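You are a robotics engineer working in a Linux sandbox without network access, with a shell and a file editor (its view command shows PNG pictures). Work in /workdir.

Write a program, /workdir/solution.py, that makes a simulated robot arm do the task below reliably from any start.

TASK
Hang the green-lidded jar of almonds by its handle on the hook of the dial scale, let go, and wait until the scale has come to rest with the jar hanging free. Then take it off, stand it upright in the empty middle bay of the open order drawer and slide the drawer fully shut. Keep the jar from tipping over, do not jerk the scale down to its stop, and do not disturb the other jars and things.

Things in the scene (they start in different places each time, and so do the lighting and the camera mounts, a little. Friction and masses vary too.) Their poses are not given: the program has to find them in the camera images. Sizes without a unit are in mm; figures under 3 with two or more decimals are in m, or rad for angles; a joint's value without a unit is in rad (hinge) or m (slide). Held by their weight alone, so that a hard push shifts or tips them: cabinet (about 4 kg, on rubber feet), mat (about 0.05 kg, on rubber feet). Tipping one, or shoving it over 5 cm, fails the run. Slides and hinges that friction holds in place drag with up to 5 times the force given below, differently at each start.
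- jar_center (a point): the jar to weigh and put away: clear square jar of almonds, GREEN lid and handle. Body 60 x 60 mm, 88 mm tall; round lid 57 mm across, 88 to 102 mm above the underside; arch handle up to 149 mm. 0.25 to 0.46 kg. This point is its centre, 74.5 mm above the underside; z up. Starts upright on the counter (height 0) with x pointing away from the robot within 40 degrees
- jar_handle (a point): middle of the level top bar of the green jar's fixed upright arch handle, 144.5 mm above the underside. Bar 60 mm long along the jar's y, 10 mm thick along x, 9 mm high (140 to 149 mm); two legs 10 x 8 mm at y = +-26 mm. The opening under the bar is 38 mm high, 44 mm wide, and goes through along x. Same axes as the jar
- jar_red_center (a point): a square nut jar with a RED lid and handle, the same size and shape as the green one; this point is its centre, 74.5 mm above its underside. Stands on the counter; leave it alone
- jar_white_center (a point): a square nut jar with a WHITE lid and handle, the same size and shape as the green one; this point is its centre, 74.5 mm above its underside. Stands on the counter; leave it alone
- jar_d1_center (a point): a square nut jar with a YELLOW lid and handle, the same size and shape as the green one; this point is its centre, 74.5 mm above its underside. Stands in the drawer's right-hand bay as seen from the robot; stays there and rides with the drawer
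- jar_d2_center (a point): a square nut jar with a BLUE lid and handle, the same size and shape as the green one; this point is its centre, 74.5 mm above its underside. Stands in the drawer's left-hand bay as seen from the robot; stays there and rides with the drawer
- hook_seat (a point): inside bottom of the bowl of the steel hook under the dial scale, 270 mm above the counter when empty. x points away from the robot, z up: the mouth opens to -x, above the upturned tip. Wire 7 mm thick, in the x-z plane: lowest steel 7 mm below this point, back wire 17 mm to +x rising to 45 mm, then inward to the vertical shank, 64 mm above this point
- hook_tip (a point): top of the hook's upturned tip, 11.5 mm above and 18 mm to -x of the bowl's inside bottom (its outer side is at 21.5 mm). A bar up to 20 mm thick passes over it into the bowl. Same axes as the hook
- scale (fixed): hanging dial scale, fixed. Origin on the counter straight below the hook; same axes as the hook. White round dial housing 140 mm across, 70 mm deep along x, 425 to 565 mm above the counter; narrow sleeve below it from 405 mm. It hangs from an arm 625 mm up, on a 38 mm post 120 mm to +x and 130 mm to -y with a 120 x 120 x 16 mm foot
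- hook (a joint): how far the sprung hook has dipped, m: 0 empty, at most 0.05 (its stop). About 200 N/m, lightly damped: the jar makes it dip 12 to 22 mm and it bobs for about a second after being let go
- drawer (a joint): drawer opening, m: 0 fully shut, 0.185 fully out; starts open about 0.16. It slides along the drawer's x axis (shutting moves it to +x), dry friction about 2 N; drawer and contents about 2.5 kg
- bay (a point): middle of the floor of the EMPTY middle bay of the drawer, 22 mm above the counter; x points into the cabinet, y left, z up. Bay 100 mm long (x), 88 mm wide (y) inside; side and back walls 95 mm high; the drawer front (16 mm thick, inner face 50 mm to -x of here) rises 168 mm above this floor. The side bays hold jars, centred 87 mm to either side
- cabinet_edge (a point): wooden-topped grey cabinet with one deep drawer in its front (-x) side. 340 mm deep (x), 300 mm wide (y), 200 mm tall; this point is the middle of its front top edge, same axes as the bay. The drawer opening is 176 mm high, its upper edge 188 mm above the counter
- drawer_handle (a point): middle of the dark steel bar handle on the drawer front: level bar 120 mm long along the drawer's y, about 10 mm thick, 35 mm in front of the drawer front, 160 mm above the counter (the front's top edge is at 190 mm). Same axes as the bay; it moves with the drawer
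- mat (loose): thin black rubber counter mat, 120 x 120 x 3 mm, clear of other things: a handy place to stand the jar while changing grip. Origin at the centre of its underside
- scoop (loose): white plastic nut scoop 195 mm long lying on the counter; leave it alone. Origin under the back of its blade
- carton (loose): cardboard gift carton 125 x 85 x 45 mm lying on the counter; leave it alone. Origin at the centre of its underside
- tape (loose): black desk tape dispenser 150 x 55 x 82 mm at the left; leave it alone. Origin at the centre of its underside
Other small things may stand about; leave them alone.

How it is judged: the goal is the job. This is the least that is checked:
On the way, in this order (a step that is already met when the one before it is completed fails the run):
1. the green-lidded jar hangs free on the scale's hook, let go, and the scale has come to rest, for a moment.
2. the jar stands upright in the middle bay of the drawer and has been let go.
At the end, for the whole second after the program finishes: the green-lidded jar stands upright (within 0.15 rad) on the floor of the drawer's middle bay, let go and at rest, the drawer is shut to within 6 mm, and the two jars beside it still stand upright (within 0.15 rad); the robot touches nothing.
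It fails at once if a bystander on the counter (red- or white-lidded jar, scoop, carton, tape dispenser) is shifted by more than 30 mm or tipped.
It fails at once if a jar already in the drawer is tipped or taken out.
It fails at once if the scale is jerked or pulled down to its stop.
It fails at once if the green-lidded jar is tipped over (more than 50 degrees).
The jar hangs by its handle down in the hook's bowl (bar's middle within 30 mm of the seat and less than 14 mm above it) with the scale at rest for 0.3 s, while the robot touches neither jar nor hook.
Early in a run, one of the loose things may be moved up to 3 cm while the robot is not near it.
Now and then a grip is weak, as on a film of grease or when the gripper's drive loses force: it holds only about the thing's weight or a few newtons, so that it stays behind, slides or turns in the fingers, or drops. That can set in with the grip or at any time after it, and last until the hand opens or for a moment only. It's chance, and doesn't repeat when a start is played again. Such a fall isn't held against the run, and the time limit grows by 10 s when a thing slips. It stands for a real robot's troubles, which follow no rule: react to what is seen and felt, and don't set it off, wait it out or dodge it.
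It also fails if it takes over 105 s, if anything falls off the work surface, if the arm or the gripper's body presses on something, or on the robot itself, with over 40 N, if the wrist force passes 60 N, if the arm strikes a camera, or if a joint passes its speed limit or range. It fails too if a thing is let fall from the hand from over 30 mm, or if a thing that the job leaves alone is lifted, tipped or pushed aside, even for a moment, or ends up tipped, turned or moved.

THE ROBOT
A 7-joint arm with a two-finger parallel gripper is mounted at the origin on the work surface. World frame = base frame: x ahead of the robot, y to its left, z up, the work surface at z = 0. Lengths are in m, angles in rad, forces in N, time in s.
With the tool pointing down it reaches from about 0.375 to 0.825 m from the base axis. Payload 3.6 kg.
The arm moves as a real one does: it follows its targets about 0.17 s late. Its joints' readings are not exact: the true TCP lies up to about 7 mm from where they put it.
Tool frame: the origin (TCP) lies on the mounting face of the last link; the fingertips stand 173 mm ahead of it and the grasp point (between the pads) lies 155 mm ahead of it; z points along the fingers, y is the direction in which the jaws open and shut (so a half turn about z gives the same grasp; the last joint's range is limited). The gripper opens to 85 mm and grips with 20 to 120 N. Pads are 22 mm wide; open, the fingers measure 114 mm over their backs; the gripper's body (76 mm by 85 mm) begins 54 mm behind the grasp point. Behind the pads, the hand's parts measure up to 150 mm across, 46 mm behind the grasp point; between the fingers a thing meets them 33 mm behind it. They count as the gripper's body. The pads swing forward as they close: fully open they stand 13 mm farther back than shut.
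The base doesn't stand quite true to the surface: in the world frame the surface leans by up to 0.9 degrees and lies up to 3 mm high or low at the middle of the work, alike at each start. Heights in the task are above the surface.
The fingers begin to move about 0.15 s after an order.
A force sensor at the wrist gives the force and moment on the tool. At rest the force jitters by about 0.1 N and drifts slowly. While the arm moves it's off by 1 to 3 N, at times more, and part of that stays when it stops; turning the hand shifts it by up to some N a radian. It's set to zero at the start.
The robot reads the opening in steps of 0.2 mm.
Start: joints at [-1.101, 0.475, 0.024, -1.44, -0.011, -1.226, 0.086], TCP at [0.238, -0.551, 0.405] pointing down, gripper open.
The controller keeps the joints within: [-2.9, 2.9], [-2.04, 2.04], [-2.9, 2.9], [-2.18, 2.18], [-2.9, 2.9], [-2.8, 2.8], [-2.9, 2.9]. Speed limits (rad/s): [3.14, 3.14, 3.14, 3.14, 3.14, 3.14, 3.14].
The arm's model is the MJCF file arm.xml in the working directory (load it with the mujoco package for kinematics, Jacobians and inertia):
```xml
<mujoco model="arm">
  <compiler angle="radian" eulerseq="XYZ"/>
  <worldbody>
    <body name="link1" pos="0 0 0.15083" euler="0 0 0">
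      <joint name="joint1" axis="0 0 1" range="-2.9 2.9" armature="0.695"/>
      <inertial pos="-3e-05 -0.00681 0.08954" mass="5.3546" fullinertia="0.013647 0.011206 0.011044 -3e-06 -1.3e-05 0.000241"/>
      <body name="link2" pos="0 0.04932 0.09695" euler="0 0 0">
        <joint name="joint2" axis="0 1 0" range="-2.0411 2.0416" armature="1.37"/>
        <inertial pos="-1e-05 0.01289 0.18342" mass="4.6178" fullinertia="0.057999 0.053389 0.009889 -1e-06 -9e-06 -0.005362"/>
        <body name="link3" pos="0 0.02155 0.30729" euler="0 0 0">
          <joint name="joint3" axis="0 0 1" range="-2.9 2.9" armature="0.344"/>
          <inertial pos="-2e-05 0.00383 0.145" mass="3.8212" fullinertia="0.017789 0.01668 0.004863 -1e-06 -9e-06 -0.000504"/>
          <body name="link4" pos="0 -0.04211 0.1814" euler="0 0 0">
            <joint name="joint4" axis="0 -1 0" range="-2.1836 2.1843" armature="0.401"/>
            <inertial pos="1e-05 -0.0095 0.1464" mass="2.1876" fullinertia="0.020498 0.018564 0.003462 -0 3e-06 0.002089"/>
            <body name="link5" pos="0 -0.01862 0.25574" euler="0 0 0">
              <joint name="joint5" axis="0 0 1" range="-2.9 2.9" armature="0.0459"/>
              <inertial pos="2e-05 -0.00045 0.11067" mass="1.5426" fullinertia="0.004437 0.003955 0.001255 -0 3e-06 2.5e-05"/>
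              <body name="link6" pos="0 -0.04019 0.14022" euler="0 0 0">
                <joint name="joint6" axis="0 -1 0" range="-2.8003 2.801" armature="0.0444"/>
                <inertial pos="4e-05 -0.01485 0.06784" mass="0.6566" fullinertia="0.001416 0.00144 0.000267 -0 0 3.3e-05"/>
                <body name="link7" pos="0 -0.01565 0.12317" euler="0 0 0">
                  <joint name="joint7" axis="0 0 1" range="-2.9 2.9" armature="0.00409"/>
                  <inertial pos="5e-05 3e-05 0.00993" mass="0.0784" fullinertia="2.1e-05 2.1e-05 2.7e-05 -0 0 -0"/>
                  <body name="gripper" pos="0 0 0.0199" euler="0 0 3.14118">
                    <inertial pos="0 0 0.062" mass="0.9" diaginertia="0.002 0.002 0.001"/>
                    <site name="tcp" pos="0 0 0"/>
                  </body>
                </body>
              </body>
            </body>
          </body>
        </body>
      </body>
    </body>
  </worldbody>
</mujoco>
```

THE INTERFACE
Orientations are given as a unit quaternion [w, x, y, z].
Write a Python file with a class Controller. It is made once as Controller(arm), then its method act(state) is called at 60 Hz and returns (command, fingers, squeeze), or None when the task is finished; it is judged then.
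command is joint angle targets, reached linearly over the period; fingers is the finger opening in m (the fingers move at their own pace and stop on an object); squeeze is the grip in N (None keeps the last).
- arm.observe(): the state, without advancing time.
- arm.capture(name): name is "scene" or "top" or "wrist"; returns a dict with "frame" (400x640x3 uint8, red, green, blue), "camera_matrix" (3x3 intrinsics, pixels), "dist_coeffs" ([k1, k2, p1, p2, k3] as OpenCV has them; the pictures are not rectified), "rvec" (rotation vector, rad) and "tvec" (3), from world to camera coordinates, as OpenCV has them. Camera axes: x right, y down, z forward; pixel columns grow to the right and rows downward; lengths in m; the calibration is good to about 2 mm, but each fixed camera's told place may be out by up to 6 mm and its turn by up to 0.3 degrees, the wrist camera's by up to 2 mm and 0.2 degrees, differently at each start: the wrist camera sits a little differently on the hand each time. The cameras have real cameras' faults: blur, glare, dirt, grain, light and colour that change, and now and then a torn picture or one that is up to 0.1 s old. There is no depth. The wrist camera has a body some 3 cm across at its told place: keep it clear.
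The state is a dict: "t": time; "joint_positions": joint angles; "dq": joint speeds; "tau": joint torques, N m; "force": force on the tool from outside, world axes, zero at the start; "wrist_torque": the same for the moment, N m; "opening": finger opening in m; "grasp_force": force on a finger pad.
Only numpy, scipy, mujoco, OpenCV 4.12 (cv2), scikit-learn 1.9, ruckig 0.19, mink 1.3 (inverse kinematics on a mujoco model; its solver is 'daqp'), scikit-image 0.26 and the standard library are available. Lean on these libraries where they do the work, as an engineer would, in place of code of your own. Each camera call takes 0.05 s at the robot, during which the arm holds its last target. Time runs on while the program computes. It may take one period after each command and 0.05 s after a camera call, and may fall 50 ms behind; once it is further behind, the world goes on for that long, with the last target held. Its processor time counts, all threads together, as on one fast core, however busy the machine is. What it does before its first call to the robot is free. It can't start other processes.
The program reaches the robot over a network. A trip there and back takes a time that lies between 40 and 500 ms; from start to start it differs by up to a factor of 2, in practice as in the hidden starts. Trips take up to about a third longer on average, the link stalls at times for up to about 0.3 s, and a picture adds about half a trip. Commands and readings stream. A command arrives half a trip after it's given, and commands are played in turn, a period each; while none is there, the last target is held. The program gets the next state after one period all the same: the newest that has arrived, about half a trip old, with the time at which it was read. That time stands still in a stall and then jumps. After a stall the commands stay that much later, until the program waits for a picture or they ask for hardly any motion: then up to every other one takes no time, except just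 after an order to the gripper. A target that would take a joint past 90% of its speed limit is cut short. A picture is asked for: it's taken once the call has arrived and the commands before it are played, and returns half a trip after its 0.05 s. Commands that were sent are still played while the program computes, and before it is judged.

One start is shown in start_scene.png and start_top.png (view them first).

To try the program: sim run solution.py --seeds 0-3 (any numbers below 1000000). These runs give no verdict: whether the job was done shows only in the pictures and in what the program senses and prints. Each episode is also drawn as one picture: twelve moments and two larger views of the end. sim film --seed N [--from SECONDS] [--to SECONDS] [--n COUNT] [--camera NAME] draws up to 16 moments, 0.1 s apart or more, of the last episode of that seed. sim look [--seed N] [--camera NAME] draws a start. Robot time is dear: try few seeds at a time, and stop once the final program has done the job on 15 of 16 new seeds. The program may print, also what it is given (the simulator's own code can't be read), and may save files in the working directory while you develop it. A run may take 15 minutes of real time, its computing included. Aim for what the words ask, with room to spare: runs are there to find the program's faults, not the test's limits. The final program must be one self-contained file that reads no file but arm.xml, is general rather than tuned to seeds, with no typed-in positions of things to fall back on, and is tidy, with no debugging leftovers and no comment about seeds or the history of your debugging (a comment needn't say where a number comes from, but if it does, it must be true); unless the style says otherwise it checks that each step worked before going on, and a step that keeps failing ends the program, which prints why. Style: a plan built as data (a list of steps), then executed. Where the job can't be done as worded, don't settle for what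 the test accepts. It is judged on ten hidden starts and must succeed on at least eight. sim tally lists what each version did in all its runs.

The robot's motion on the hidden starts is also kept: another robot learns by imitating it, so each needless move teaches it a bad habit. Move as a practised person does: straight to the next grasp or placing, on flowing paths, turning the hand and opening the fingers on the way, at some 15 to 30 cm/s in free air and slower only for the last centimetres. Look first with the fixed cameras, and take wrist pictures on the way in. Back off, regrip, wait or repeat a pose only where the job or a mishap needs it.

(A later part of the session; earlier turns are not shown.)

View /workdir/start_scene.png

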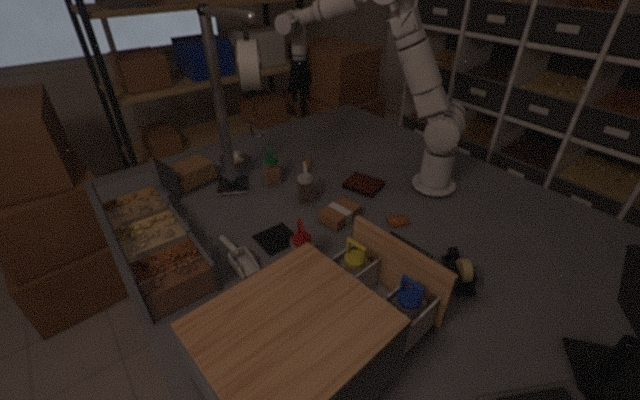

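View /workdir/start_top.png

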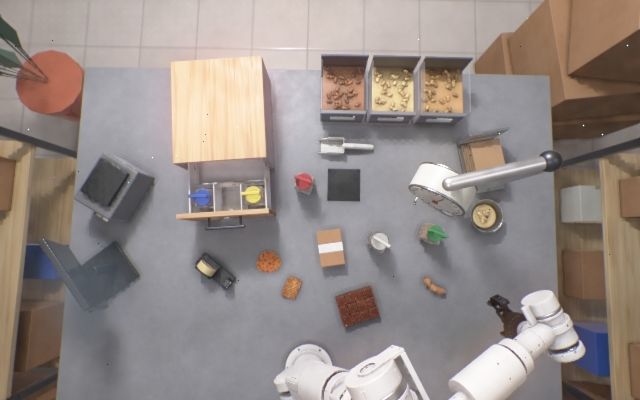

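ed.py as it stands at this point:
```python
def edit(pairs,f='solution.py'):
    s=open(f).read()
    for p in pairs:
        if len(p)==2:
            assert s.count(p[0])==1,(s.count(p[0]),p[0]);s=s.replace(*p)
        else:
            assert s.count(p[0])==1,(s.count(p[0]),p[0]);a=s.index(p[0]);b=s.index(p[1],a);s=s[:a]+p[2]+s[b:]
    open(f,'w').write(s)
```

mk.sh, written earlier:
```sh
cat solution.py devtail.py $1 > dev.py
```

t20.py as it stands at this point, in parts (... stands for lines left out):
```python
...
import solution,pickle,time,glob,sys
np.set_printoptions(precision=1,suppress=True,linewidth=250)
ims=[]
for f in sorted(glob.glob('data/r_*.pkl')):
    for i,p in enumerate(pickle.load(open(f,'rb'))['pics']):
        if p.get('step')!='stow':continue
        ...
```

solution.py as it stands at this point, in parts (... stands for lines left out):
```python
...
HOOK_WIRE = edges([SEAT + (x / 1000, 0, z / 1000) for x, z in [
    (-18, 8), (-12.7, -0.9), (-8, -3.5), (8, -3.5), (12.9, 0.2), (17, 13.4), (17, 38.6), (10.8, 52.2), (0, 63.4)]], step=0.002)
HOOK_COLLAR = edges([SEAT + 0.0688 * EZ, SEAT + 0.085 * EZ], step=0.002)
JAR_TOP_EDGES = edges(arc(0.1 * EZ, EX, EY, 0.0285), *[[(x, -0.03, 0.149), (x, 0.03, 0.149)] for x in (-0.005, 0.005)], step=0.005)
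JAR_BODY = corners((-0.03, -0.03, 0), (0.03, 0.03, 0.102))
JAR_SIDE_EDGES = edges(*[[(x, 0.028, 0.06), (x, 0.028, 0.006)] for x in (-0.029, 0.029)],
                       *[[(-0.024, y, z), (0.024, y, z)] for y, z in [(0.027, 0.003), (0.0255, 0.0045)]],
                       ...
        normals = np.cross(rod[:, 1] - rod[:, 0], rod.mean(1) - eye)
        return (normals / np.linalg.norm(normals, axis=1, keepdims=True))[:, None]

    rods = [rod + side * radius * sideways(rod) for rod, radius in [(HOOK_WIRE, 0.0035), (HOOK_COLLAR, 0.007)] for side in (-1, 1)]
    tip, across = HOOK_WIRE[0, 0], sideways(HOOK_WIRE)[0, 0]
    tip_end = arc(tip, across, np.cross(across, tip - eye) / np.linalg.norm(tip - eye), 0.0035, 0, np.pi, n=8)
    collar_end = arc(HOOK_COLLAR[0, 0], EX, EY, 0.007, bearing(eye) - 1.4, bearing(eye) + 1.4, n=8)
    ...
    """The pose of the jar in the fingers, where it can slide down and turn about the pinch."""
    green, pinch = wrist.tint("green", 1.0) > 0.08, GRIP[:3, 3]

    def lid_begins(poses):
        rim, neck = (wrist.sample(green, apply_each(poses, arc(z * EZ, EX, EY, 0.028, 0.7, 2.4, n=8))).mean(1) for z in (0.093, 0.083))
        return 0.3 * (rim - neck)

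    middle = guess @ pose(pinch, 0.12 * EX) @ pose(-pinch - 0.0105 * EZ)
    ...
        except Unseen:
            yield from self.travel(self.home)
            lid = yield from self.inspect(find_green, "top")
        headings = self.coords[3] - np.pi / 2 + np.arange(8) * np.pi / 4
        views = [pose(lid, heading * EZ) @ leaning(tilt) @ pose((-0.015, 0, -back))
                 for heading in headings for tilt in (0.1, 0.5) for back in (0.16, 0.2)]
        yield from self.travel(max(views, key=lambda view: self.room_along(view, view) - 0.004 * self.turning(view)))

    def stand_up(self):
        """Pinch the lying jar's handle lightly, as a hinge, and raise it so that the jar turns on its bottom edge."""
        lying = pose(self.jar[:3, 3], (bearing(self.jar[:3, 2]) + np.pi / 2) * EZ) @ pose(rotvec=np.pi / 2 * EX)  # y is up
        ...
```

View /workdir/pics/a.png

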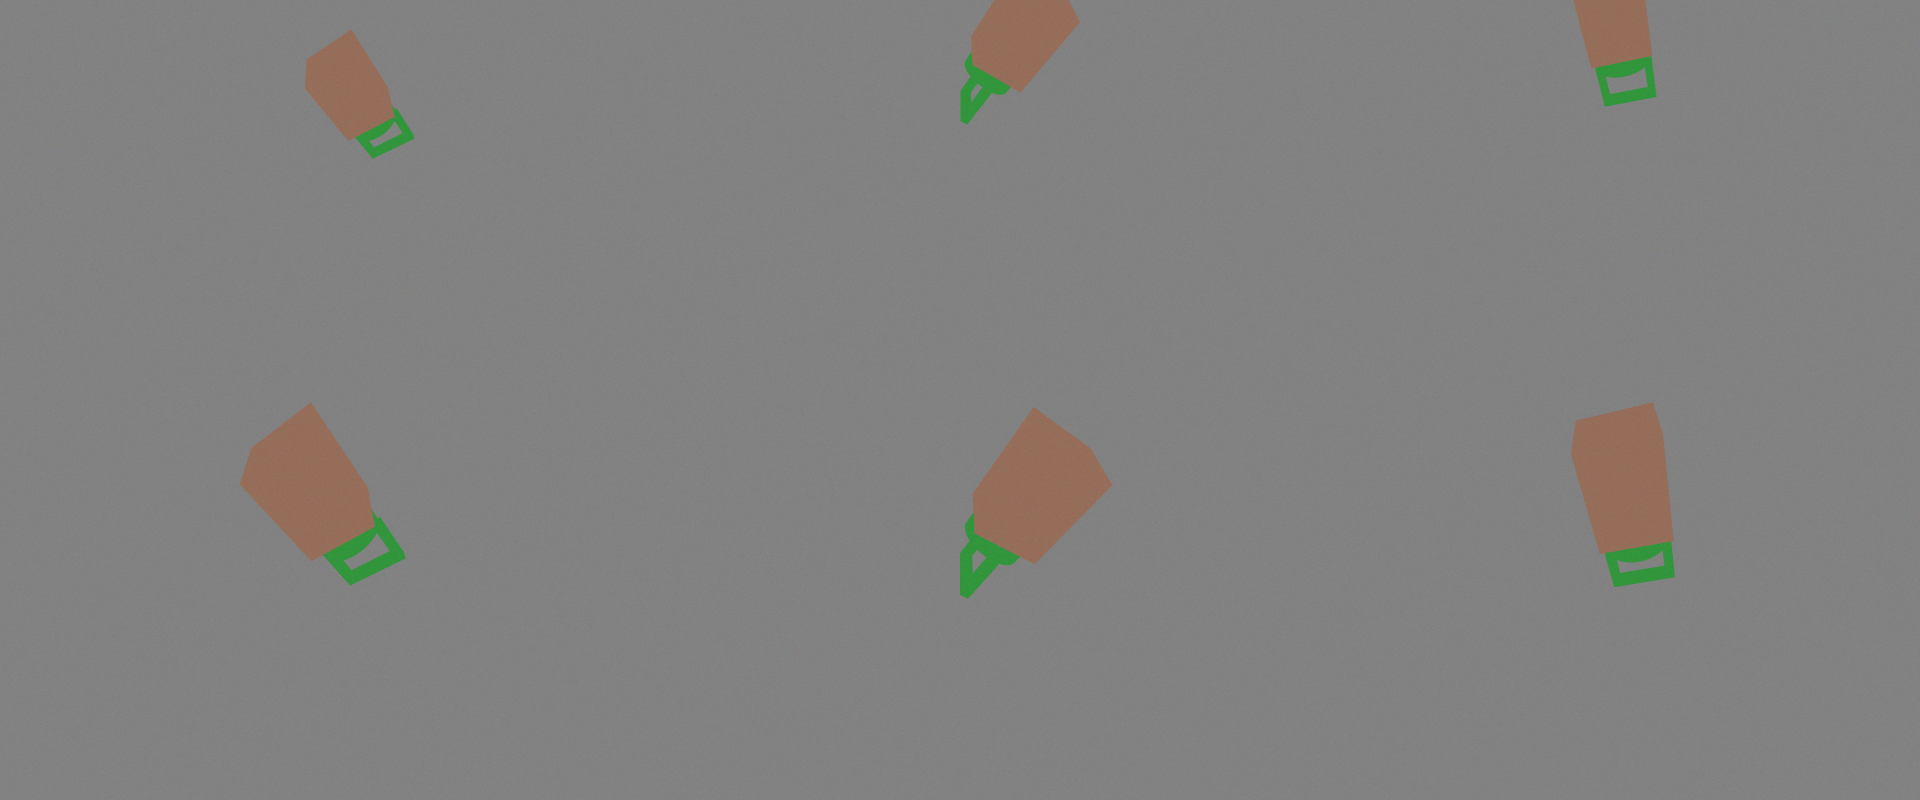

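```bash
cd /workdir && python - <<'E'
from ed import edit
edit([
('''        headings = self.coords[3]''','''    def stand_up''','''
        def merit(view):
            off_centre = np.linalg.norm((view @ CAMERA_ON_HAND)[:2, 3] - lid[:2])
            return self.room_along(view, view) - 0.004 * self.turning(view) - 0.15 * off_centre

        views = [pose(lid, heading * EZ) @ leaning(lean) @ pose((-0.015, 0, -0.17))
                 for heading in np.arange(8) * np.pi / 4 for lean in (-0.22, 0.1, 0.5)]
        yield from self.travel(max(views, key=merit))

''')])
E
for k in 0 1 2 3; do python mock.py $(seq $((k*6)) $((k*6+5))) > /tmp/m$k 2>&1 & done; wait; cat /tmp/m? | uniq | grep -E '^[0-9]' | awk '{print $2}' | sort | uniq -c; awk 'length>130{print FILENAME":"FNR": "length}' solution.py; sed -n '/^class Robot/,$p' solution.py
```

```text
     20 HELD
      2 HELD_CROOKED
      2 LYING
solution.py:179: 131
solution.py:327: 131
solution.py:463: 135
solution.py:1037: 135
solution.py:1047: 138
solution.py:1118: 134
class Robot:
    """Actions are generators that yield one command per period."""

    def __init__(self, arm):
        self.arm = arm
        self.kinematics = Kinematics()
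        self.states = deque(maxlen=6)
        self.q = self.coords = None  # as last commanded
        self.home = None
        self.fingers, self.squeeze = OPEN, FIRM
        self.held = None  # the jar's pose in the hand's frame

    def sense(self, state):
        self.states.append(state)
        if self.q is None:
            self.q = np.array(state["joint_positions"])
            self.home = self.kinematics.hand(self.q)
            self.coords = to_coords(self.home)

    @property
    def hand(self):
        return to_poses(self.coords[None])[0]

    @property
    def felt_hand(self):
        return self.kinematics.hand(self.states[-1]["joint_positions"])

    @property
    def force(self):
        return np.mean([state["force"] for state in self.states], axis=0)

    @property
    def opening(self):
        return self.states[-1]["opening"]

    def command(self, coords=None):
        if coords is not None:
            self.coords, self.q = coords, self.kinematics.solve(to_poses(coords[None])[0], self.q)
        return self.q, self.fingers, self.squeeze

    def wait(self, seconds):
        for _ in range(round(seconds * RATE)):
            yield self.command()

    def settle(self):
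        """Wait for the lagging arm to arrive."""
        for _ in range(RATE):
            if distance(self.felt_hand, self.hand) < 0.003 and np.abs(self.states[-1]["dq"]).max() < 0.1:
                return
            yield self.command()

    def move(self, *legs, bump=BUMP):
        """Follow the legs; stop if the jar is lost, and back off from a bump."""
        path, before = timed(self.coords, legs), self.force
        for tick, coords in enumerate(path):
            yield self.command(coords)
            if self.held is not None and self.opening < EMPTY:
                step = coords - path[max(0, tick - 1)]
                for share in np.linspace(1, 0, 12):
                    yield self.command(self.coords + share * step)
                raise Lost("the jar slipped out of the fingers")
            if np.linalg.norm(self.force - before) > bump:
                for earlier in path[max(0, tick - 36):tick][::-2]:
                    yield self.command(earlier)
                yield from self.wait(0.5)
                raise Failure("the hand bumped into something")

    def creep(self, direction, reach, resistance, speed=CREEP):
        """Creep along the direction until the force against it exceeds the resistance. Returns whether it did."""
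        for coords in timed(self.coords, [(pose(reach * direction) @ self.hand, speed)]):
            yield self.command(coords)
            if -self.force @ direction > resistance:
                return True
        yield from self.wait(0.3)
        return -self.force @ direction > resistance

    def set_fingers(self, opening):
        """Open or close the fingers, and wait until they have arrived or hold something."""
        self.fingers = opening
        for _ in range(2 * RATE):
            yield self.command()
            gripping = opening == SHUT and all(state["grasp_force"] > 0.25 * self.squeeze for state in self.states)
            if gripping or abs(self.opening - opening) < 0.002:
                return

    def look(self, camera):
        yield from self.settle()
        return Picture(self.arm.capture(camera))

    def inspect(self, reading, camera="wrist"):
        """Take a picture and make a reading of it; a picture that makes no sense is taken once more."""
        try:
            return reading((yield from self.look(camera)))
        except Unseen:
            return reading((yield from self.look(camera)))


# ---------------------------------------------------------------- the job

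class Place(Enum):
    """Where the jar is."""
    UNKNOWN, STANDING, LYING, HELD, HELD_CROOKED, ON_HOOK, IN_BAY = range(7)


def raised(jar, height, twist, grip=GRIP):
    """The gripping hand's pose with the jar raised, and twisted over the first 8 cm on the way."""
    return jar @ pose(height * EZ, twist * min(1, height / 0.08) * EZ) @ grip


class Job(Robot):
    def __init__(self, arm):
        super().__init__(arm)
        self.jar = self.scale = self.cabinet = self.drawer = None  # the jar as last seen out of the hand
        self.stand = None  # where the jar first stood: a free spot to put it down for a new grip
        self.place, self.picked, self.weighed = Place.STANDING, False, False
        self.way_out = [], np.zeros(3)  # legs that lead clear of the present place, and the direction to go on in
        self.empty_force = self.dip = None

    # ---- paths

    def travel(self, goal, arrive=(0, 0, 0), then=(), bump=BUMP):
        """Leave the present place and flow on, around the obstacles, to the goal."""
        legs, leave = self.way_out
        self.kinematics.arrange(self.held, scale=self.scale, hook=self.scale, cabinet=self.cabinet, drawer=self.drawer)
        start, height = legs[-1][0] if legs else self.hand, 0 if self.held is None else CARRY_HEIGHT
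        curve = self.kinematics.route(self.q, start, goal, leave, np.array(arrive), height)
        self.way_out = [], np.zeros(3)
        yield from self.move(*legs, (curve, FAST), *then, bump=bump)

    def rise_to(self, height):
        """A way out that leads straight up."""
        return [(pose(max(0, height - self.coords[2]) * EZ) @ self.hand, NEAR)], 0.03 * EZ

    def shift_layout(self, shift):
        """Move what the top camera has shown by the error that the wrist camera finds in it."""
        self.scale, self.cabinet, self.drawer = (pose(shift) @ T for T in (self.scale, self.cabinet, self.drawer))

    def room_along(self, *hands, hook_aside=False):
        """The empty hand's least clearance on straight lines through the poses."""
        hook = pose(-EZ) if hook_aside else self.scale
        self.kinematics.arrange(None, scale=self.scale, hook=hook, cabinet=self.cabinet, drawer=self.drawer)
        stops = [to_coords(hand) for hand in hands]
        lead_in = np.linspace(self.coords, stops[0], 12)
        path = np.vstack([lead_in] + [np.linspace(a, b, 4) for a, b in itertools.pairwise(stops)])
        return min(list(self.kinematics.clearances(path, self.q))[len(lead_in):])

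    def turning(self, hand):
        return np.abs(to_coords(hand) - self.coords)[3:].sum()

    def way_up(self, jar, grip):
        """Of the ways to stand over the jar, and to twist while lifting it, the roomiest with the least turning."""
        def merit(choice):
            side, twist = choice
            room = self.room_along(*(raised(side, height, twist, grip) for height in (0.16, 0.08, 0)))
            return room - 0.01 * abs(twist) - 0.003 * self.turning(side @ grip)

        sides = jar, jar @ HALF_TURN
        towards_base = [(side, twist * np.sign(side[:2, 0] @ side[:2, 3])) for side in sides for twist in (0, 0.35, 0.7)]
        return max(towards_base, key=merit)

    def holding_at(self, frame, part, levelling):
        """The hand's pose that holds the jar square to the frame with its part at the origin.

        The hand leans further over by up to the levelling angle to make up for a jar that has turned in it."""
        turned = relative(frame, self.hand @ self.held)[0, 0] < 0
        askew = self.grip_error()[1]
        askew -= np.clip(askew, -0.02, levelling)
        return frame @ pose(rotvec=turned * np.pi * EZ) @ pose(rotvec=askew * EX) @ pose(-part) @ np.linalg.inv(self.held)

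    def at_hook(self, x, z):
        """The hand's pose with the bar at x and z from the seat. On the post's side the wrist is swung away from it."""
        on_post_side = relative(self.scale, self.hand @ self.held)[0, 0] < 0
        spare = (-0.003 if on_post_side else 0.001) * (z > 0)  # between the fingertips and the passing hook
        return self.holding_at(self.scale @ pose(SEAT + (x, spare, z), -0.18 * on_post_side * EZ), BAR, 0.3)

    # ---- looking at the jar and gripping it

    def free_jar(self, wrist, guess, sway=0.002):
        return fit_free_jar(wrist, self.opening, guess, sway)

    def fallen_jar(self, wrist):
        return fit_fallen_jar(wrist, self.opening, self.stand[2, 3])

    def held_jar(self, wrist):
        require(self.opening > EMPTY, "the jar slipped out of the fingers", Lost)
        self.held = relative(wrist.hand, fit_held_jar(wrist, wrist.hand @ self.held))

    def grip_error(self):
        """How far the gripped corner has slid from its proper place, and how far the jar has turned about it."""
        error = GRIP @ self.held
        return np.linalg.norm(apply(error, GRIP[:3, 3]) - GRIP[:3, 3]), np.arctan2(error[2, 1], error[2, 2])

    def require_grip(self, most_turned):
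        slid, turned = self.grip_error()
        require(slid < 0.016 and abs(turned) < most_turned, "the jar has slipped in the fingers", Crooked)

    def hangs(self, jar):
        offset = apply(relative(self.scale, jar), BAR) - SEAT
        return np.hypot(*offset[:2]) < 0.02 and -0.032 < offset[2] < -0.005

    def pinch(self):
        self.empty_force = self.force
        yield from self.set_fingers(SHUT)
        off = relative(self.jar @ GRIP, self.hand)
        require(0.006 < self.opening < 0.014, "the fingers did not close on the handle", Lost)
        roll = Rotation.from_matrix(off[:3, :3]).as_rotvec()[1]
        self.held = np.linalg.inv(GRIP @ pose(off[:3, 3] * (1, 0, 1), roll * EY))  # the pads square and centre the handle
        self.place = Place.HELD

    def touch_down(self, reach, opening):
        """Lower the jar until something carries it, and let go."""
        require((yield from self.creep(-EZ, reach, self.force[2] + 2.2)), "the jar did not meet the surface under it")
        self.jar, self.held = self.felt_hand @ self.held, None
        yield from self.set_fingers(opening)

    # ---- the steps

    def survey(self):
        def layout(top):
            return find_jar(top), find_scale(top), *find_cabinet(top)

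        self.jar, self.scale, self.cabinet, self.drawer = yield from self.inspect(layout, "top")
        self.stand = self.jar

    def pick_up(self):
        self.jar, twist = self.way_up(self.jar, GRIP)
        self.fingers = WIDE
        yield from self.travel(raised(self.jar, 0.055, twist), arrive=-0.03 * EZ)
        self.jar = yield from self.inspect(lambda wrist: self.free_jar(wrist, self.jar))
        legs = (raised(self.jar, 0.035, twist), NEAR), (self.jar @ GRIP, 0.08)
        for _ in range(3):  # look once more before closing: the jar may have been moved meanwhile
            yield from self.move(*legs)
            self.way_out = [(raised(self.jar, 0.055, twist), NEAR)], 0.03 * EZ
            self.jar = yield from self.inspect(lambda wrist: self.free_jar(wrist, self.jar))
            if distance(self.jar @ GRIP, self.hand) < 0.004:
                break
            legs = [(self.jar @ GRIP, SLOW)]
        else:
            raise Failure("the jar does not keep still")
        if not self.picked:
            self.stand, self.picked = self.jar, True
            self.shift_layout(self.jar[2, 3] * EZ)
        yield from self.pinch()
        jar = self.hand @ np.linalg.inv(GRIP)
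        lift = [(raised(jar, height, twist), speed) for height, speed in [(0.01, SLOW), (0.08, 0.2), (0.135, 0.2)]]
        self.way_out = lift, 0.045 * EZ

    def hang(self):
        def hook_and_jar(wrist):
            self.held_jar(wrist)
            return fit_hook(wrist, self.scale)

        turned_before = self.grip_error()[1]
        view = self.holding_at(self.scale @ pose(SEAT + (-0.097, 0, 0.055)), BAR, 0.3)
        yield from self.travel(view, arrive=0.02 * self.scale[:3, 0])
        scale = yield from self.inspect(hook_and_jar)
        self.shift_layout((scale - self.scale)[:3, 3])
        self.require_grip(0.3)
        require(self.grip_error()[1] - turned_before < 0.17, "the jar has turned in the fingers")
        carrying = self.force
        weight = np.clip((self.empty_force - carrying)[2], 3.0, 4.1)
        self.dip = weight / SPRING
        before, over, seated = self.at_hook(-0.05, THREAD_HEIGHT), self.at_hook(0, THREAD_HEIGHT), self.at_hook(0, -self.dip)
        require(self.room_along(before, over, seated, hook_aside=True) > 0.003, "the hand has no room at the hook", Crooked)
        self.way_out = [(before, SLOW)], 0.02 * EZ
        yield from self.move((before, 0.15), (over, SLOW), (seated, SLOW), bump=8)
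        self.way_out = [(over, SLOW), (before, SLOW)], 0.02 * EZ
        yield from self.settle()
        yield from self.wait(0.1)
        require((self.force - carrying)[2] > 0.35 * weight, "the hook did not take the jar's weight")
        self.place = Place.ON_HOOK

    def weigh(self):
        if self.held is not None:
            self.jar, self.held = self.hand @ self.held, None
            for self.fingers in np.linspace(0.009, 0.012, 45):  # slackening slowly, the pads brake any swing
                yield self.command()
        yield from self.set_fingers(AJAR)
        self.way_out = [(self.hand @ pose(-0.06 * EZ), NEAR)], -0.06 * self.scale[:3, 0]
        seen = deque(maxlen=3)
        for pause in (0.2, 0, 0.15) * 4:
            yield from self.wait(pause)
            seen.append((yield from self.inspect(lambda wrist: self.free_jar(wrist, self.jar, 0.1))))
            require(self.hangs(seen[-1]), "the jar does not hang in the hook's bowl", Lost)
            heights = [apply(jar, BAR)[2] for jar in seen]
            if len(seen) == seen.maxlen and np.ptp(heights) < 0.0005:
                self.jar, self.weighed = mean_pose(seen), True
                return
        raise Failure("the scale does not come to rest")

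    def take_off(self):
        bar = apply(self.jar, BAR)
        self.dip = self.scale[2, 3] + SEAT[2] - bar[2]
        self.fingers = 0.04
        grip = pose(bar, yaw_of(self.jar) * EZ) @ pose(-BAR) @ GRIP
        from_above = [(pose(0.035 * EZ) @ grip, NEAR)] if distance(grip, self.hand) > 0.025 else []
        yield from self.move(*from_above, (grip, SLOW))
        yield from self.settle()
        yield from self.pinch()
        self.place = Place.ON_HOOK
        yield from self.move((self.at_hook(0, THREAD_HEIGHT), 0.08))
        try:
            yield from self.inspect(self.held_jar)
            self.require_grip(0.12)
        except (Crooked, Unseen) as problem:
            yield from self.move((self.at_hook(0, -self.dip), SLOW))
            yield from self.settle()
            raise Failure(problem) from None
        self.place = Place.HELD
        self.way_out = [(self.at_hook(0, THREAD_HEIGHT), SLOW), (self.at_hook(-0.055, THREAD_HEIGHT), 0.1)], \
            0.04 * (EZ - self.scale[:3, 0])

    def stow(self):
        def bay_and_jar(wrist):
            self.held_jar(wrist)
            return fit_drawer(wrist, self.drawer, self.cabinet, wrist.hand @ self.held)

        def in_bay(height):  # a little to the back, which leaves the knuckles room behind the drawer's front
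            levelling = 0.08 + 2 * (height - BAY_FLOOR)  # low down, the next jar is in the way of a leaning hand
            return self.holding_at(self.drawer @ pose((0.007, 0, height + BODY[2])), BODY, levelling)

        yield from self.travel(in_bay(0.22) @ self.held @ pose(0.02 * EY) @ np.linalg.inv(self.held))  # both dividers in view
        self.drawer, self.cabinet = yield from self.inspect(bay_and_jar)
        self.require_grip(0.28)
        self.way_out = [(in_bay(0.22), NEAR)], np.zeros(3)
        lowest_corner = 0.03 * max(0, self.grip_error()[1] - 0.08)
        yield from self.move((in_bay(0.19), NEAR), (in_bay(BAY_WALL + 0.015), 0.18), (in_bay(BAY_WALL - 0.008), 0.05),
                             (in_bay(BAY_FLOOR + 0.02), 0.15), (in_bay(BAY_FLOOR + lowest_corner + 0.002), SLOW))
        yield from self.touch_down(0.014, NARROW)
        self.place = Place.IN_BAY
        self.way_out = self.rise_to(0.225)

    def shut_drawer(self):
        turned = relative(self.drawer, self.hand)[1, 0] < 0
        attitude = pose(rotvec=-0.12 * EY) @ pose(rotvec=turned * np.pi * EZ) @ leaning(0.15)
        stroke = relative(self.drawer, self.cabinet)[0, 3] + BAY_WHEN_SHUT
        inward = self.drawer[:3, 0]

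        def pushing(travelled):  # with the back of a fingertip on the middle of the handle
            return self.drawer @ pose(DRAWER_HANDLE + (travelled - 0.019, 0, -0.005)) @ attitude

        push = (pushing(0.008), SLOW), (pushing(stroke - 0.025), 0.15), (pushing(stroke - 0.003), SLOW)
        for tick, command in enumerate(self.travel(pushing(-0.025), arrive=-0.04 * EZ, then=push, bump=25)):
            if tick == RATE:  # clear of the jar by now
                self.fingers = SHUT
            yield command
        stopped = yield from self.creep(inward, 0.02, min(-self.force @ inward, 11) + 6, 0.008)
        gap = (pushing(stroke) - self.felt_hand)[:3, 3] @ inward
        yield from self.move((pushing(stroke - 0.03), NEAR), (pose(0.04 * EZ) @ pushing(stroke - 0.06), NEAR), bump=np.inf)
        require(stopped and gap < 0.006, "the drawer did not shut")

    # ---- steps after a mishap

    def set_down(self):
        grip = np.linalg.inv(self.held)
        spot, twist = self.way_up(self.stand, grip)
        above, *descent = [(raised(spot, height, twist, grip), speed)
                           for height, speed in [(0.135, FAST), (0.08, 0.2), (0.03, NEAR), (0.008, SLOW)]]
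        yield from self.travel(above[0], arrive=-0.045 * EZ, then=descent)
        yield from self.touch_down(0.025, OPEN)
        self.jar, self.place = spot, Place.STANDING
        self.way_out = self.rise_to(0.19)

    def search(self):
        self.held, self.squeeze = None, FIRM
        in_drawer = distance(self.hand, self.drawer @ pose(BAR)) < 0.09
        yield from self.set_fingers(NARROW if in_drawer else AJAR)
        yield from self.wait(0.5)
        under_scale = distance(self.hand, self.scale @ pose(SEAT)) < 0.09
        if under_scale:
            hanging = self.scale @ pose(SEAT - 0.017 * EZ, (relative(self.scale, self.hand)[1, 0] < 0) * np.pi * EZ) @ pose(-BAR)
            with suppress(Unseen):
                self.jar = self.free_jar((yield from self.look("wrist")), hanging, 0.1)
                if self.hangs(self.jar):
                    self.place = Place.ON_HOOK
                    return
            self.way_out = [(self.hand @ pose(-0.04 * EZ), NEAR)], -0.08 * self.scale[:3, 0]
        else:
            self.way_out = self.rise_to(0.2)
        try:
            self.jar = self.fallen_jar((yield from self.look("wrist")))
            require(tilt_of(self.jar) < 0.5, "a lying jar needs a closer look", Unseen)
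        except Unseen:
            yield from self.go_over_lid()
            self.jar = yield from self.inspect(self.fallen_jar)
        in_drawer = relative(self.drawer, self.jar)[:3, 3]
        if abs(in_drawer[0]) < 0.05 and abs(in_drawer[1]) < 0.044:
            require(tilt_of(self.jar) < 0.1, "the jar has fallen askew into the drawer")
            self.place = Place.IN_BAY
        else:
            self.place = Place.STANDING if tilt_of(self.jar) < 0.5 else Place.LYING

    def go_over_lid(self):
        """Bring the wrist camera over the lid that the top camera shows, if need be from behind the arm."""
        try:
            lid = find_green((yield from self.look("top")))
        except Unseen:
            yield from self.travel(self.home)
            lid = yield from self.inspect(find_green, "top")

        def merit(view):
            off_centre = np.linalg.norm((view @ CAMERA_ON_HAND)[:2, 3] - lid[:2])
            return self.room_along(view, view) - 0.004 * self.turning(view) - 0.15 * off_centre

        views = [pose(lid, heading * EZ) @ leaning(lean) @ pose((-0.015, 0, -0.17))
                 for heading in np.arange(8) * np.pi / 4 for lean in (-0.22, 0.1, 0.5)]
        yield from self.travel(max(views, key=merit))

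    def stand_up(self):
        """Pinch the lying jar's handle lightly, as a hinge, and raise it so that the jar turns on its bottom edge."""
        lying = pose(self.jar[:3, 3], (bearing(self.jar[:3, 2]) + np.pi / 2) * EZ) @ pose(rotvec=np.pi / 2 * EX)  # y is up
        edge, hinge = -0.03 * EY, np.array([0, 0.022 * abs(self.jar[2, 1]), 0.144])
        raisings = [pose(0.003 * angle * EZ) @ lying @ pose(edge, -angle * EX) @ pose(-edge) for angle in np.linspace(0, np.pi / 2, 7)]

        def hands(lean, turn):
            attitude = pose(rotvec=yaw_of(lying) * EZ) @ leaning(lean) @ turn
            along_arc = [pose(apply(jar, hinge)) @ attitude for jar in raisings]
            return [along_arc[0] @ pose(-0.15 * EZ), along_arc[0] @ pose(-0.04 * EZ), *along_arc, pose(0.03 * EZ) @ along_arc[-1]]

        def merit(way):
            return self.room_along(*way[::3]) - 0.003 * self.turning(way[0]) - 0.03 * way[0][2, 2]

        above, near, grip, *swing, lifted = max([hands(lean, turn) for lean in (0, -0.5, 0.5) for turn in (pose(), HALF_TURN)], key=merit)
        self.fingers, self.squeeze = OPEN, LIGHT
        yield from self.travel(above, arrive=-0.03 * EZ, then=[(near, 0.2), (grip, SLOW)])
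        yield from self.settle()
        yield from self.set_fingers(SHUT)
        require(self.opening > EMPTY, "the fingers did not close on the handle", Lost)
        self.held, self.place = relative(swing[-1], raisings[-1] @ relative(lying, self.jar)), Place.UNKNOWN
        yield from self.move(*[(hand, NEAR) for hand in swing])
        self.squeeze, self.place = FIRM, Place.HELD_CROOKED
        yield from self.wait(0.3)
        self.way_out = [(lifted, NEAR)], -0.03 * self.scale[:3, 0]


class Step(NamedTuple):
    name: str
    action: Callable


SURVEY = Step("survey the counter", Job.survey)
PICK_UP = Step("pick up the jar", Job.pick_up)
HANG = Step("hang the jar on the hook", Job.hang)
WEIGH = Step("let go and wait for the scale to rest", Job.weigh)
TAKE_OFF = Step("take the jar off the hook", Job.take_off)
STOW = Step("stand the jar in the bay", Job.stow)
SHUT_DRAWER = Step("shut the drawer", Job.shut_drawer)
SEARCH = Step("find the jar again", Job.search)
SET_DOWN = Step("put the jar down for a new grip", Job.set_down)
STAND_UP = Step("stand the fallen jar up", Job.stand_up)

PLAN = [SURVEY, PICK_UP, HANG, WEIGH, TAKE_OFF, STOW, SHUT_DRAWER]
STEPS_TO_HOLD = {Place.STANDING: [PICK_UP], Place.LYING: [STAND_UP, SET_DOWN, PICK_UP], Place.HELD: [],
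                 Place.HELD_CROOKED: [SET_DOWN, PICK_UP], Place.ON_HOOK: [WEIGH, TAKE_OFF]}


def replan(job):
    """The steps that remain, from where the jar is now."""
    if job.jar is None:
        return list(PLAN)
    if job.place is Place.UNKNOWN:
        return [SEARCH]
    if job.place is Place.IN_BAY:
        return [SHUT_DRAWER]
    weighing = [] if job.weighed or job.place is Place.ON_HOOK else [HANG, WEIGH, TAKE_OFF]
    return STEPS_TO_HOLD[job.place] + weighing + [STOW, SHUT_DRAWER]


class Controller:
    def __init__(self, arm):
        self.job = Job(arm)
        self.commands = self.execute(list(PLAN))

    def act(self, state):
        self.job.sense(state)
        return next(self.commands, None)

    def execute(self, steps):
        job, failures = self.job, Counter()
        while steps:
            step = steps.pop(0)
            try:
                yield from step.action(job)
                if step is SEARCH:
                    steps = replan(job)
            except Failure as problem:
                print(f"Could not {step.name}: {problem}.")
                failures[step] += 1
                if failures[step] == MAX_TRIES:
                    print(f"Giving up after {MAX_TRIES} tries.")
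                    return
                if isinstance(problem, Lost) or (isinstance(problem, Unseen) and step in (PICK_UP, WEIGH)):
                    job.place = Place.UNKNOWN
                elif isinstance(problem, Crooked) or (isinstance(problem, Unseen) and failures[step] > 1 and job.place is Place.HELD):
                    job.place = Place.HELD_CROOKED
                steps = replan(job)
        print("The jar has been weighed and put away, and the drawer is shut.")
```

```bash
cd /workdir && python - <<'E'
import pickle,glob,numpy as np
for f in sorted(glob.glob('data/r_*.pkl')):
    L=pickle.load(open(f,'rb'))['log']
    for k in range(1,len(L)):
        if L[k-1][0]['grasp_force']>=70>L[k][0]['grasp_force'] and L[k][1][1]==0:print(f,[int(l[0]['grasp_force']) for l in L[k-1:k+24]])
from ed import edit
edit([
('''    def move(self, *legs, bump=BUMP):''','''    def creep(''','''    def move(self, *legs, bump=BUMP, wary=0):
        """Follow the legs. Stop if the jar is lost, or if the grip slackens on the first wary legs; back off from a bump."""
        path, force_before, grip_before = timed(self.coords, legs), self.force, self.grip_force
        wary_ticks = len(timed(self.coords, legs[:wary])) - BLEND_TICKS
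        for tick, coords in enumerate(path):
            yield self.command(coords)
            lost = self.held is not None and self.opening < EMPTY
            if lost or (tick < wary_ticks and self.grip_force < grip_before - FIRM / 2):
                step = coords - path[max(0, tick - 1)]
                for share in np.linspace(1, 0, 12):
                    yield self.command(self.coords + share * step)
                raise Lost("the jar slipped out of the fingers") if lost else Failure("the grip slackened")
            if np.linalg.norm(self.force - force_before) > bump:
                for earlier in path[max(0, tick - 36):tick][::-2]:
                    yield self.command(earlier)
                yield from self.wait(0.5)
                raise Failure("the hand bumped into something")

'''),
('''    def command(self, coords''','''    @property
    def grip_force(self):
        return self.states[-1]["grasp_force"]

    def command(self, coords'''),
('''        self.way_out = [(before, SLOW)], 0.02 * EZ
        yield from self.move((before, 0.15), (over, SLOW), (seated, SLOW), bump=8)''','''        self.way_out = [(before, SLOW)], 0.02 * EZ
        yield from self.move((before, 0.15), (over, SLOW), (seated, SLOW), bump=8, wary=1)'''),
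('lowest_corner + 0.002), SLOW))','lowest_corner + 0.002), SLOW), wary=2)'),
('''            for self.fingers in np.linspace(0.009, 0.012, 45):  # slackening slowly, the pads brake any swing
''','''            for opening in np.linspace(0.009, 0.012, 45):  # slackening slowly, the pads brake any swing
                self.fingers = opening
'''),
('''        self.place = Place.ON_HOOK
        yield from self.move((self.at_hook(0, THREAD_HEIGHT), 0.08))''','    def stow(self)','''        yield from self.move((self.at_hook(0, THREAD_HEIGHT), 0.08))
        yield from self.inspect(self.held_jar)
        self.require_grip(0.12)
        unthread = [(self.at_hook(0, THREAD_HEIGHT), SLOW), (self.at_hook(-0.055, THREAD_HEIGHT), 0.1)]
        self.way_out = unthread, 0.04 * (EZ - self.scale[:3, 0])

'''),
('''    def set_down(self):''','''    def take_stock(self, problem, tries):
        """Work out where a failed step has left the jar."""
        if isinstance(problem, Lost) or (isinstance(problem, Unseen) and self.held is None):
            self.place = Place.UNKNOWN
        elif self.place is Place.HELD:
            bar = apply(relative(self.scale, self.hand @ self.held), BAR) - SEAT
            if self.weighed and np.all(np.abs(bar) < (0.02, 0.02, 0.04)):
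                self.place = Place.HELD_OVER_HOOK
            elif isinstance(problem, Crooked) or (isinstance(problem, Unseen) and tries > 1):
                self.place = Place.HELD_CROOKED

    def put_back(self):
        with suppress(Unseen):
            yield from self.inspect(self.held_jar)
        yield from self.move((self.at_hook(0, -self.dip), SLOW))
        yield from self.settle()
        self.place = Place.ON_HOOK

    def set_down(self):'''),
('HELD_CROOKED, ON_HOOK, IN_BAY = range(7)','HELD_CROOKED, HELD_OVER_HOOK, ON_HOOK, IN_BAY = range(8)'),
('SET_DOWN = Step(','PUT_BACK = Step("hang the jar back for a new grip", Job.put_back)\nSET_DOWN = Step('),
('STEPS_TO_HOLD = {','\n\ndef replan','''STEPS_TO_HOLD = {
    Place.STANDING: [PICK_UP],
    Place.LYING: [STAND_UP, SET_DOWN, PICK_UP],
    Place.HELD: [],
    Place.HELD_CROOKED: [SET_DOWN, PICK_UP],
    Place.HELD_OVER_HOOK: [PUT_BACK, WEIGH, TAKE_OFF],
    Place.ON_HOOK: [WEIGH, TAKE_OFF],
}
'''),
('''                if isinstance(problem, Lost) or (isinstance(problem, Unseen) and step in''','''                steps = replan(job)
        print''','''                job.take_stock(problem, failures[step])
'''),
('''self.inspect(layout, "top")
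        self.stand = self.jar''','''self.inspect(layout, "top")
        self.stand, self.place = self.jar, Place.STANDING'''),
('self.place, self.picked, self.weighed = Place.STANDING,','self.place, self.picked, self.weighed = Place.UNKNOWN,'),
# drawer
('stroke = relative(self.drawer, self.cabinet)[0, 3] + BAY_WHEN_SHUT\n        inward = self.drawer[:3, 0]','drawer, inward = self.drawer, self.drawer[:3, 0]\n        stroke = max(0.011, relative(drawer, self.cabinet)[0, 3] + BAY_WHEN_SHUT)'),
('return self.drawer @ pose(DRAWER_HANDLE','return drawer @ pose(DRAWER_HANDLE'),
('(pushing(stroke - 0.025), 0.15)','(pushing(max(0.008, stroke - 0.025)), 0.15)'),
('''@ inward
        yield from self.move((pushing(stroke - 0.03)''','''@ inward
        self.drawer = drawer @ pose((stroke - gap) * EX)
        yield from self.move((pushing(stroke - 0.03)'''),
# long lines
('JAR_TOP_EDGES = edges(arc(0.1 * EZ, EX, EY, 0.0285), *[[','JAR_TOP_EDGES = edges(arc(0.1 * EZ, EX, EY, 0.0285),\n                      *[['),
('''    rods = [rod + side * radius * sideways(rod) for rod, radius in [(HOOK_WIRE, 0.0035), (HOOK_COLLAR, 0.007)] for side in (-1, 1)]''',
'''    rods = [rod + side * radius * sideways(rod) for rod, radius in [(HOOK_WIRE, 0.0035), (HOOK_COLLAR, 0.007)]
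            for side in (-1, 1)]'''),
('''        rim, neck = (wrist.sample(green, apply_each(poses, arc(z * EZ, EX, EY, 0.028, 0.7, 2.4, n=8))).mean(1) for z in (0.093, 0.083))
        return 0.3 * (rim - neck)''','''        rim, neck = (wrist.sample(green, apply_each(poses, arc(z * EZ, EX, EY, 0.028, 0.7, 2.4, n=8))) for z in (0.093, 0.083))
        return 0.3 * (rim.mean(1) - neck.mean(1))'''),
('''    def lid_begins(poses):''','''    def lid_begins(poses):  # by edges alone, the lid's upper rim is easily taken for its lower one'''),
('''        raisings = [pose(0.003 * angle * EZ) @ lying @ pose(edge, -angle * EX) @ pose(-edge) for angle in''','''        raisings = [pose(0.003 * angle * EZ) @ lying @ pose(edge, -angle * EX) @ pose(-edge)
                    for angle in'''),
('''            along_arc = [pose(apply(jar, hinge)) @ attitude for jar in raisings]''','''        def merit(way)''','''            swing = [pose(apply(jar, hinge)) @ attitude for jar in raisings]
            return [swing[0] @ pose(-0.15 * EZ), swing[0] @ pose(-0.04 * EZ), *swing, pose(0.03 * EZ) @ swing[-1]]

'''),
('''        above, near, grip, *swing, lifted = max([hands(lean, turn) for lean in (0, -0.5, 0.5) for turn in (pose(), HALF_TURN)], key=merit)''',
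'''        ways = [hands(lean, turn) for lean in (0, -0.5, 0.5) for turn in (pose(), HALF_TURN)]
        above, near, grip, *swing, lifted = max(ways, key=merit)'''),
('''            hanging = self.scale @ pose(SEAT - 0.017 * EZ, (relative(self.scale, self.hand)[1, 0] < 0) * np.pi * EZ) @ pose(-BAR)''',
'''            turned = relative(self.scale, self.hand)[1, 0] < 0
            hanging = self.scale @ pose(SEAT - 0.017 * EZ, turned * np.pi * EZ) @ pose(-BAR)'''),
('''        in_drawer = relative(self.drawer, self.jar)[:3, 3]
        if abs(in_drawer[0]) < 0.05 and abs(in_drawer[1]) < 0.044:''','''        if np.all(np.abs(relative(self.drawer, self.jar)[:2, 3]) < (0.05, 0.044)):'''),
('''        yield from self.travel(in_bay(0.22) @ self.held @ pose(0.02 * EY) @ np.linalg.inv(self.held))  # both dividers in view''',
'''        aside = self.held @ pose(0.02 * EY) @ np.linalg.inv(self.held)  # for a better view of the bay's walls
        yield from self.travel(in_bay(0.22) @ aside)'''),
])
E
awk 'length>130{print FNR": "length}' solution.py; python -m pyflakes solution.py 2>&1 | head; python mock.py 0 1; sh mk.sh; sim run dev.py --seeds 23-26
```

```text
data/r_215865781.pkl [78, 68, 56, 50, 49, 47, 46, 46, 46, 46, 46, 46, 46, 46, 46, 46, 46, 46, 45, 45, 45, 45, 44, 79, 79]
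data/r_215865781.pkl [72, 46, 39, 36, 34, 33, 32, 78, 78, 78, 79, 79, 79, 79, 79, 79, 79, 79, 79, 79, 80, 80, 80, 80, 80]
data/r_216336178.pkl [78, 40, 24, 13, 9, 8, 8, 7, 7, 7, 7, 7, 7, 7, 7, 7, 7, 7, 7, 7, 7, 7, 7, 7, 7]
data/r_216543374.pkl [78, 63, 29, 20, 15, 15, 13, 13, 12, 12, 12, 12, 12, 12, 12, 12, 12, 12, 12, 12, 12, 12, 12, 12, 11]
data/r_216543374.pkl [78, 40, 26, 21, 16, 14, 14, 14, 13, 13, 13, 13, 13, 13, 13, 13, 13, 13, 13, 13, 13, 13, 13, 13, 13]
data/r_216552628.pkl [78, 62, 25, 17, 14, 11, 11, 10, 10, 10, 10, 10, 10, 10, 10, 10, 10, 10, 10, 10, 10, 9, 9, 9, 9]
data/r_217331902.pkl [77, 62, 39, 77, 80, 80, 80, 80, 80, 80, 80, 80, 80, 80, 80, 80, 80, 80, 80, 80, 80, 80, 80, 80, 80]
data/r_217336860.pkl [78, 68, 64, 60, 59, 58, 58, 58, 58, 58, 57, 57, 57, 57, 57, 57, 57, 56, 56, 56, 56, 55, 55, 55, 55]
data/r_217376502.pkl [79, 41, 33, 31, 29, 28, 27, 27, 27, 27, 27, 27, 27, 27, 27, 27, 27, 27, 27, 27, 27, 27, 27, 27, 27]
data/r_217566971.pkl [78, 62, 34, 26, 26, 24, 23, 23, 23, 23, 23, 23, 23, 23, 23, 23, 23, 23, 23, 23, 23, 23, 23, 22, 22]
0 HELD 15.3s cpu 1.5 pics 5 vmax 1.8 [ -0.6  -0.  143.9] [ -0.2  32.4 137.5] tilt 0.006
1 HELD 15.8s cpu 1.6 pics 5 vmax 2.2 [  0.2   0.  144. ] [  0.1 -32.5 137.6] tilt 0.006
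seed 23: ran (31.52 s, 1.54 s of it while the program computed)
  peaks (forces smoothed over 0.04 s; joint_speed as a share of its limit): {'wrist_N': 24.07, 'joint_speed': 0.26}
  printed:
      0.0 survey F [0. 0. 0.]
      0.0 pick_up F [0. 0. 0.]
      2.0    free [-20.7  13.8 -64.7] [-0.3  0.   5.2]
      3.6    free [ 0.9  1.2 -0.5] [-0.   0.  -0.8]
      4.8 hang F [-1.3 -0.7  4.1]
      7.1    held [-0.9  1.5  0.3] [-1.5  0.   0. ] 0.78 open 8.0 F [ 0.4  0.2 -4.5]
      7.1    hook [1.1 8.2 4.1] 0.49
     10.6 weigh F [-0.3 -1.4 -0.5]
     12.1    free [-0.2  0.5 -0.9] [-2.7 -0.1 -0.7] seat [ -0.4   1.2 -21.6]
     12.1    free [-0.2  0.7 -0.8] [-2.3 -0.  -0.7] seat [ -0.4   1.1 -21.6]
     12.9    free [-0.2  0.8 -0.9] [-1.9  0.1 -0.7] seat [ -0.4   1.  -21.7]
     12.9 take_off F [-0.5 -0.7  0.1]
     15.3    held [-0.8  0.  -0.1] [-1.6  0.   0. ] 0.81 open 8.0 F [-0.7 -0.7 -3.6]
     15.3 stow F [-0.7 -0.7 -3.6]
     19.7    held [-0.4 -0.  -0.4] [-1.1  0.   0. ] 0.81 open 8.0 F [-0.1 -0.5 -4.1]
     19.7    drawer [-14.5  -0.8   3.8] [0.  0.  0.8] 0.42 open [112.3  -0.    0. ]
     23.3    creep True 7.3 [-0.4 -0.1 -4.2] [-0.6 -1.1 -1.7]
     23.7 shut_drawer F [-0.5 -1.1 -0.4]
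     29.0    creep True gap 0.7 8.9 [-5.8 -2.4  3.9] [-12.1  -4.3   7.2]
    The jar has been weighed and put away, and the drawer is shut.
     30.1 end data/r_218230260.pkl dips []
seed 24: ran (55.93 s, 5.43 s of it while the program computed)
  peaks (forces smoothed over 0.04 s; joint_speed as a share of its limit): {'wrist_N': 31.2, 'joint_speed': 0.33}
  printed:
      0.0 survey F [0. 0. 0.]
      0.0 pick_up F [0. 0. 0.]
      2.2    free [-10.1  36.2 -71.5] [-0.2 -0.  -0.9]
    Could not pick up the jar: the green lid's edges do not fit.
      4.0 search F [-0.5 -0.  -0.4]
     10.1    fallen [ 470.6 -444.8  -12.3] axis [ 0.  0. 10.] bar [-3.4 -9.4  0. ]
     10.1 pick_up F [-0.5 -0.  -0.1]
     13.3    free [  0.2   1.1 -58.4] [-0.1  0.1  0.5]
     14.9    free [ 1.9 -5.  -4.1] [ 0.   0.  -1.3]
    Could not pick up the jar: the green lid's edges do not fit.
     15.9 search F [-0.4 -0.2 -0.3]
     22.1    fallen [ 470.6 -445.6  -14.9] axis [-0. -0. 10.] bar [-3.4 -9.4 -0. ]
     22.1 pick_up F [-0.3 -0.3 -0.1]
     25.3    free [  1.6   1.6 -56.9] [-0.1  0.1  0.8]
     26.9    free [ 0.2 -4.7 -1.5] [ 0.  0. -1.]
     27.9    free [-0.7  2.2  3.1] [0.  0.1 0.1]
     29.2 hang F [-0.3 -0.6  1.5]
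     32.0    held [-1.1  2.2  3.2] [-0.  0.  0.] 0.81 open 8.6 F [ 0.   0.2 -4.5]
     32.0    hook [8.2 1.5 8.5] 0.42
     35.2 weigh F [-0.7 -0.1 -1.5]
     36.8    free [-1.   6.1  0.3] [-3.   0.4  1. ] seat [ -0.7  -3.7 -23.2]
     36.8    free [-1.   6.4  0.5] [-5.3 -0.2  1.1] seat [ -0.7  -4.  -23.1]
     37.8    free [-1.1  6.6  0.6] [-4.6 -0.1  1.1] seat [ -0.6  -4.1 -23. ]
     37.8 take_off F [-0.3  0.2 -0. ]
     40.6    held [-1.9  0.   0.2] [-4.4  0.  -0. ] 0.77 open 8.0 F [-0.2  0.2 -4.1]
     40.6 stow F [-0.2  0.2 -4.1]
     44.8    held [-1.5 -0.1  0.5] [-4.3  0.  -0. ] 0.84 open 8.0 F [ 0.   0.6 -4.2]
     44.8    drawer [-9.8 -0.  -1. ] [ 0.   0.  -0.2] 0.37 open [112.9   0.    0. ]
     47.9    creep True 0.1 [-0.2  0.4 -4.7] [-0.5 -0.6 -2.4]
     48.3 shut_drawer F [ 0.1  0.4 -0. ]
     53.3    creep True gap -2.5 6.9 [-5.4  0.9  5.2] [-11.7  -2.5   8.9]
    The jar has been weighed and put away, and the drawer is shut.
     54.4 end data/r_218260912.pkl dips []
seed 25: ran (34.26 s, 1.63 s of it while the program computed)
  peaks (forces smoothed over 0.04 s; joint_speed as a share of its limit): {'wrist_N': 25.84, 'joint_speed': 0.21}
  printed:
      0.0 survey F [0. 0. 0.]
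      0.0 pick_up F [0. 0. 0.]
      3.8    free [-24.4  -1.4 -59.1] [-0.   0.  -2.8]
      5.5    free [ 0.8 -0.6 -1.6] [ 0.  -0.   1.2]
      6.7 hang F [-1.4  0.1  1.8]
      9.9    held [-1.1 -0.3 -1.1] [-0.6  0.  -0. ] 0.79 open 8.2 F [-0.2  0.3 -3.1]
      9.9    hook [ 6.2  3.6 -0.9] 0.47
     13.2 weigh F [-0.7 -0.2 -0.8]
     14.7    free [-0.8 -0.  -3.4] [-2.4  0.2  0.8] seat [ -0.2  -0.3 -17.2]
     14.7    free [-0.8  0.  -3.2] [-2.1  0.3  0.9] seat [ -0.2  -0.3 -17. ]
     15.7    free [-0.9  0.2 -3.1] [-1.5  0.2  0.8] seat [ -0.2  -0.5 -16.9]
     15.7 take_off F [-0.9  0.2  0.2]
     18.2    held [-0.6 -0.   0. ] [-1.1  0.  -0. ] 0.77 open 8.2 F [-0.7  0.1 -2.4]
     18.2 stow F [-0.7  0.1 -2.4]
     22.4    held [-1.5 -0.   0.1] [-1.1  0.  -0. ] 0.72 open 8.2 F [-0.2  0.1 -3. ]
     22.4    drawer [10.   4.8  5.2] [0.  0.  0.4] 0.46 open [99.1  0.   0. ]
     26.3    creep True 9.7 [-0.2 -0.1 -3.1] [-1.  -0.4 -0.6]
     26.8 shut_drawer F [ 0.4 -0.   0.6]
     31.7    creep True gap -1.7 6.6 [-5.7 -1.2  4.1] [-11.8  -3.6   8. ]
    The jar has been weighed and put away, and the drawer is shut.
     32.8 end data/r_218232885.pkl dips []
seed 26: ran (35.11 s, 1.42 s of it while the program computed)
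  peaks (forces smoothed over 0.04 s; joint_speed as a share of its limit): {'wrist_N': 27.75, 'joint_speed': 0.21}
  printed:
      0.0 survey F [0. 0. 0.]
      0.0 pick_up F [0. 0. 0.]
      3.9    free [-23.1 -23.8 -57.2] [-0.   0.1  1.1]
      5.7    free [ 0.1  0.6 -1.3] [0.  0.  0.2]
      7.0 hang F [-1.4 -0.2  3.3]
     10.3    held [-0.6  0.5 -3.6] [-0.3  0.   0. ] 0.73 open 7.9 F [ 0.4  0.3 -4.3]
     10.3    hook [10.5  7.  -2.5] 0.51
     13.7 weigh F [-0.2 -0.6 -0.9]
     15.2    free [-0.6  0.6 -4.9] [-1.2  0.4 -0.2] seat [  0.1  -0.  -21. ]
     15.2    free [-0.5  0.5 -4.9] [-2.   0.4 -0.1] seat [  0.1   0.2 -21. ]
     16.1    free [-0.6  0.7 -4.7] [-1.3  0.3 -0.2] seat [  0.2  -0.1 -20.8]
     16.1 take_off F [-0.3 -0.  -0.5]
     18.8    held [-1.1  0.   0.6] [-1.  0.  0.] 0.76 open 8.0 F [-0.1  0.1 -3.7]
     18.8 stow F [-0.1  0.1 -3.7]
     23.1    held [-0.2  0.  -0.3] [-1.6  0.   0. ] 0.75 open 8.0 F [-0.1  0.1 -4.1]
     23.1    drawer [-13.8   2.    3.8] [0.  0.  1.1] 0.40 open [114.2   0.    0. ]
     26.7    creep True 7.3 [-0.3  0.2 -4.4] [-0.6 -0.4 -1.7]
     27.1 shut_drawer F [-1.  -1.3 -0.5]
     32.5    creep True gap 1.3 9.3 [-5.9 -2.7  4.9] [-12.3  -4.9   8.8]
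    The jar has been weighed and put away, and the drawer is shut.
     33.6 end data/r_218233610.pkl dips [7.5]
seed 23 drawn, picture: /workdir/pics/film_58_23.png
seed 24 drawn, picture: /workdir/pics/film_58_24.png
seed 25 drawn, picture: /workdir/pics/film_58_25.png
seed 26 drawn, picture: /workdir/pics/film_58_26.png
4 run
```

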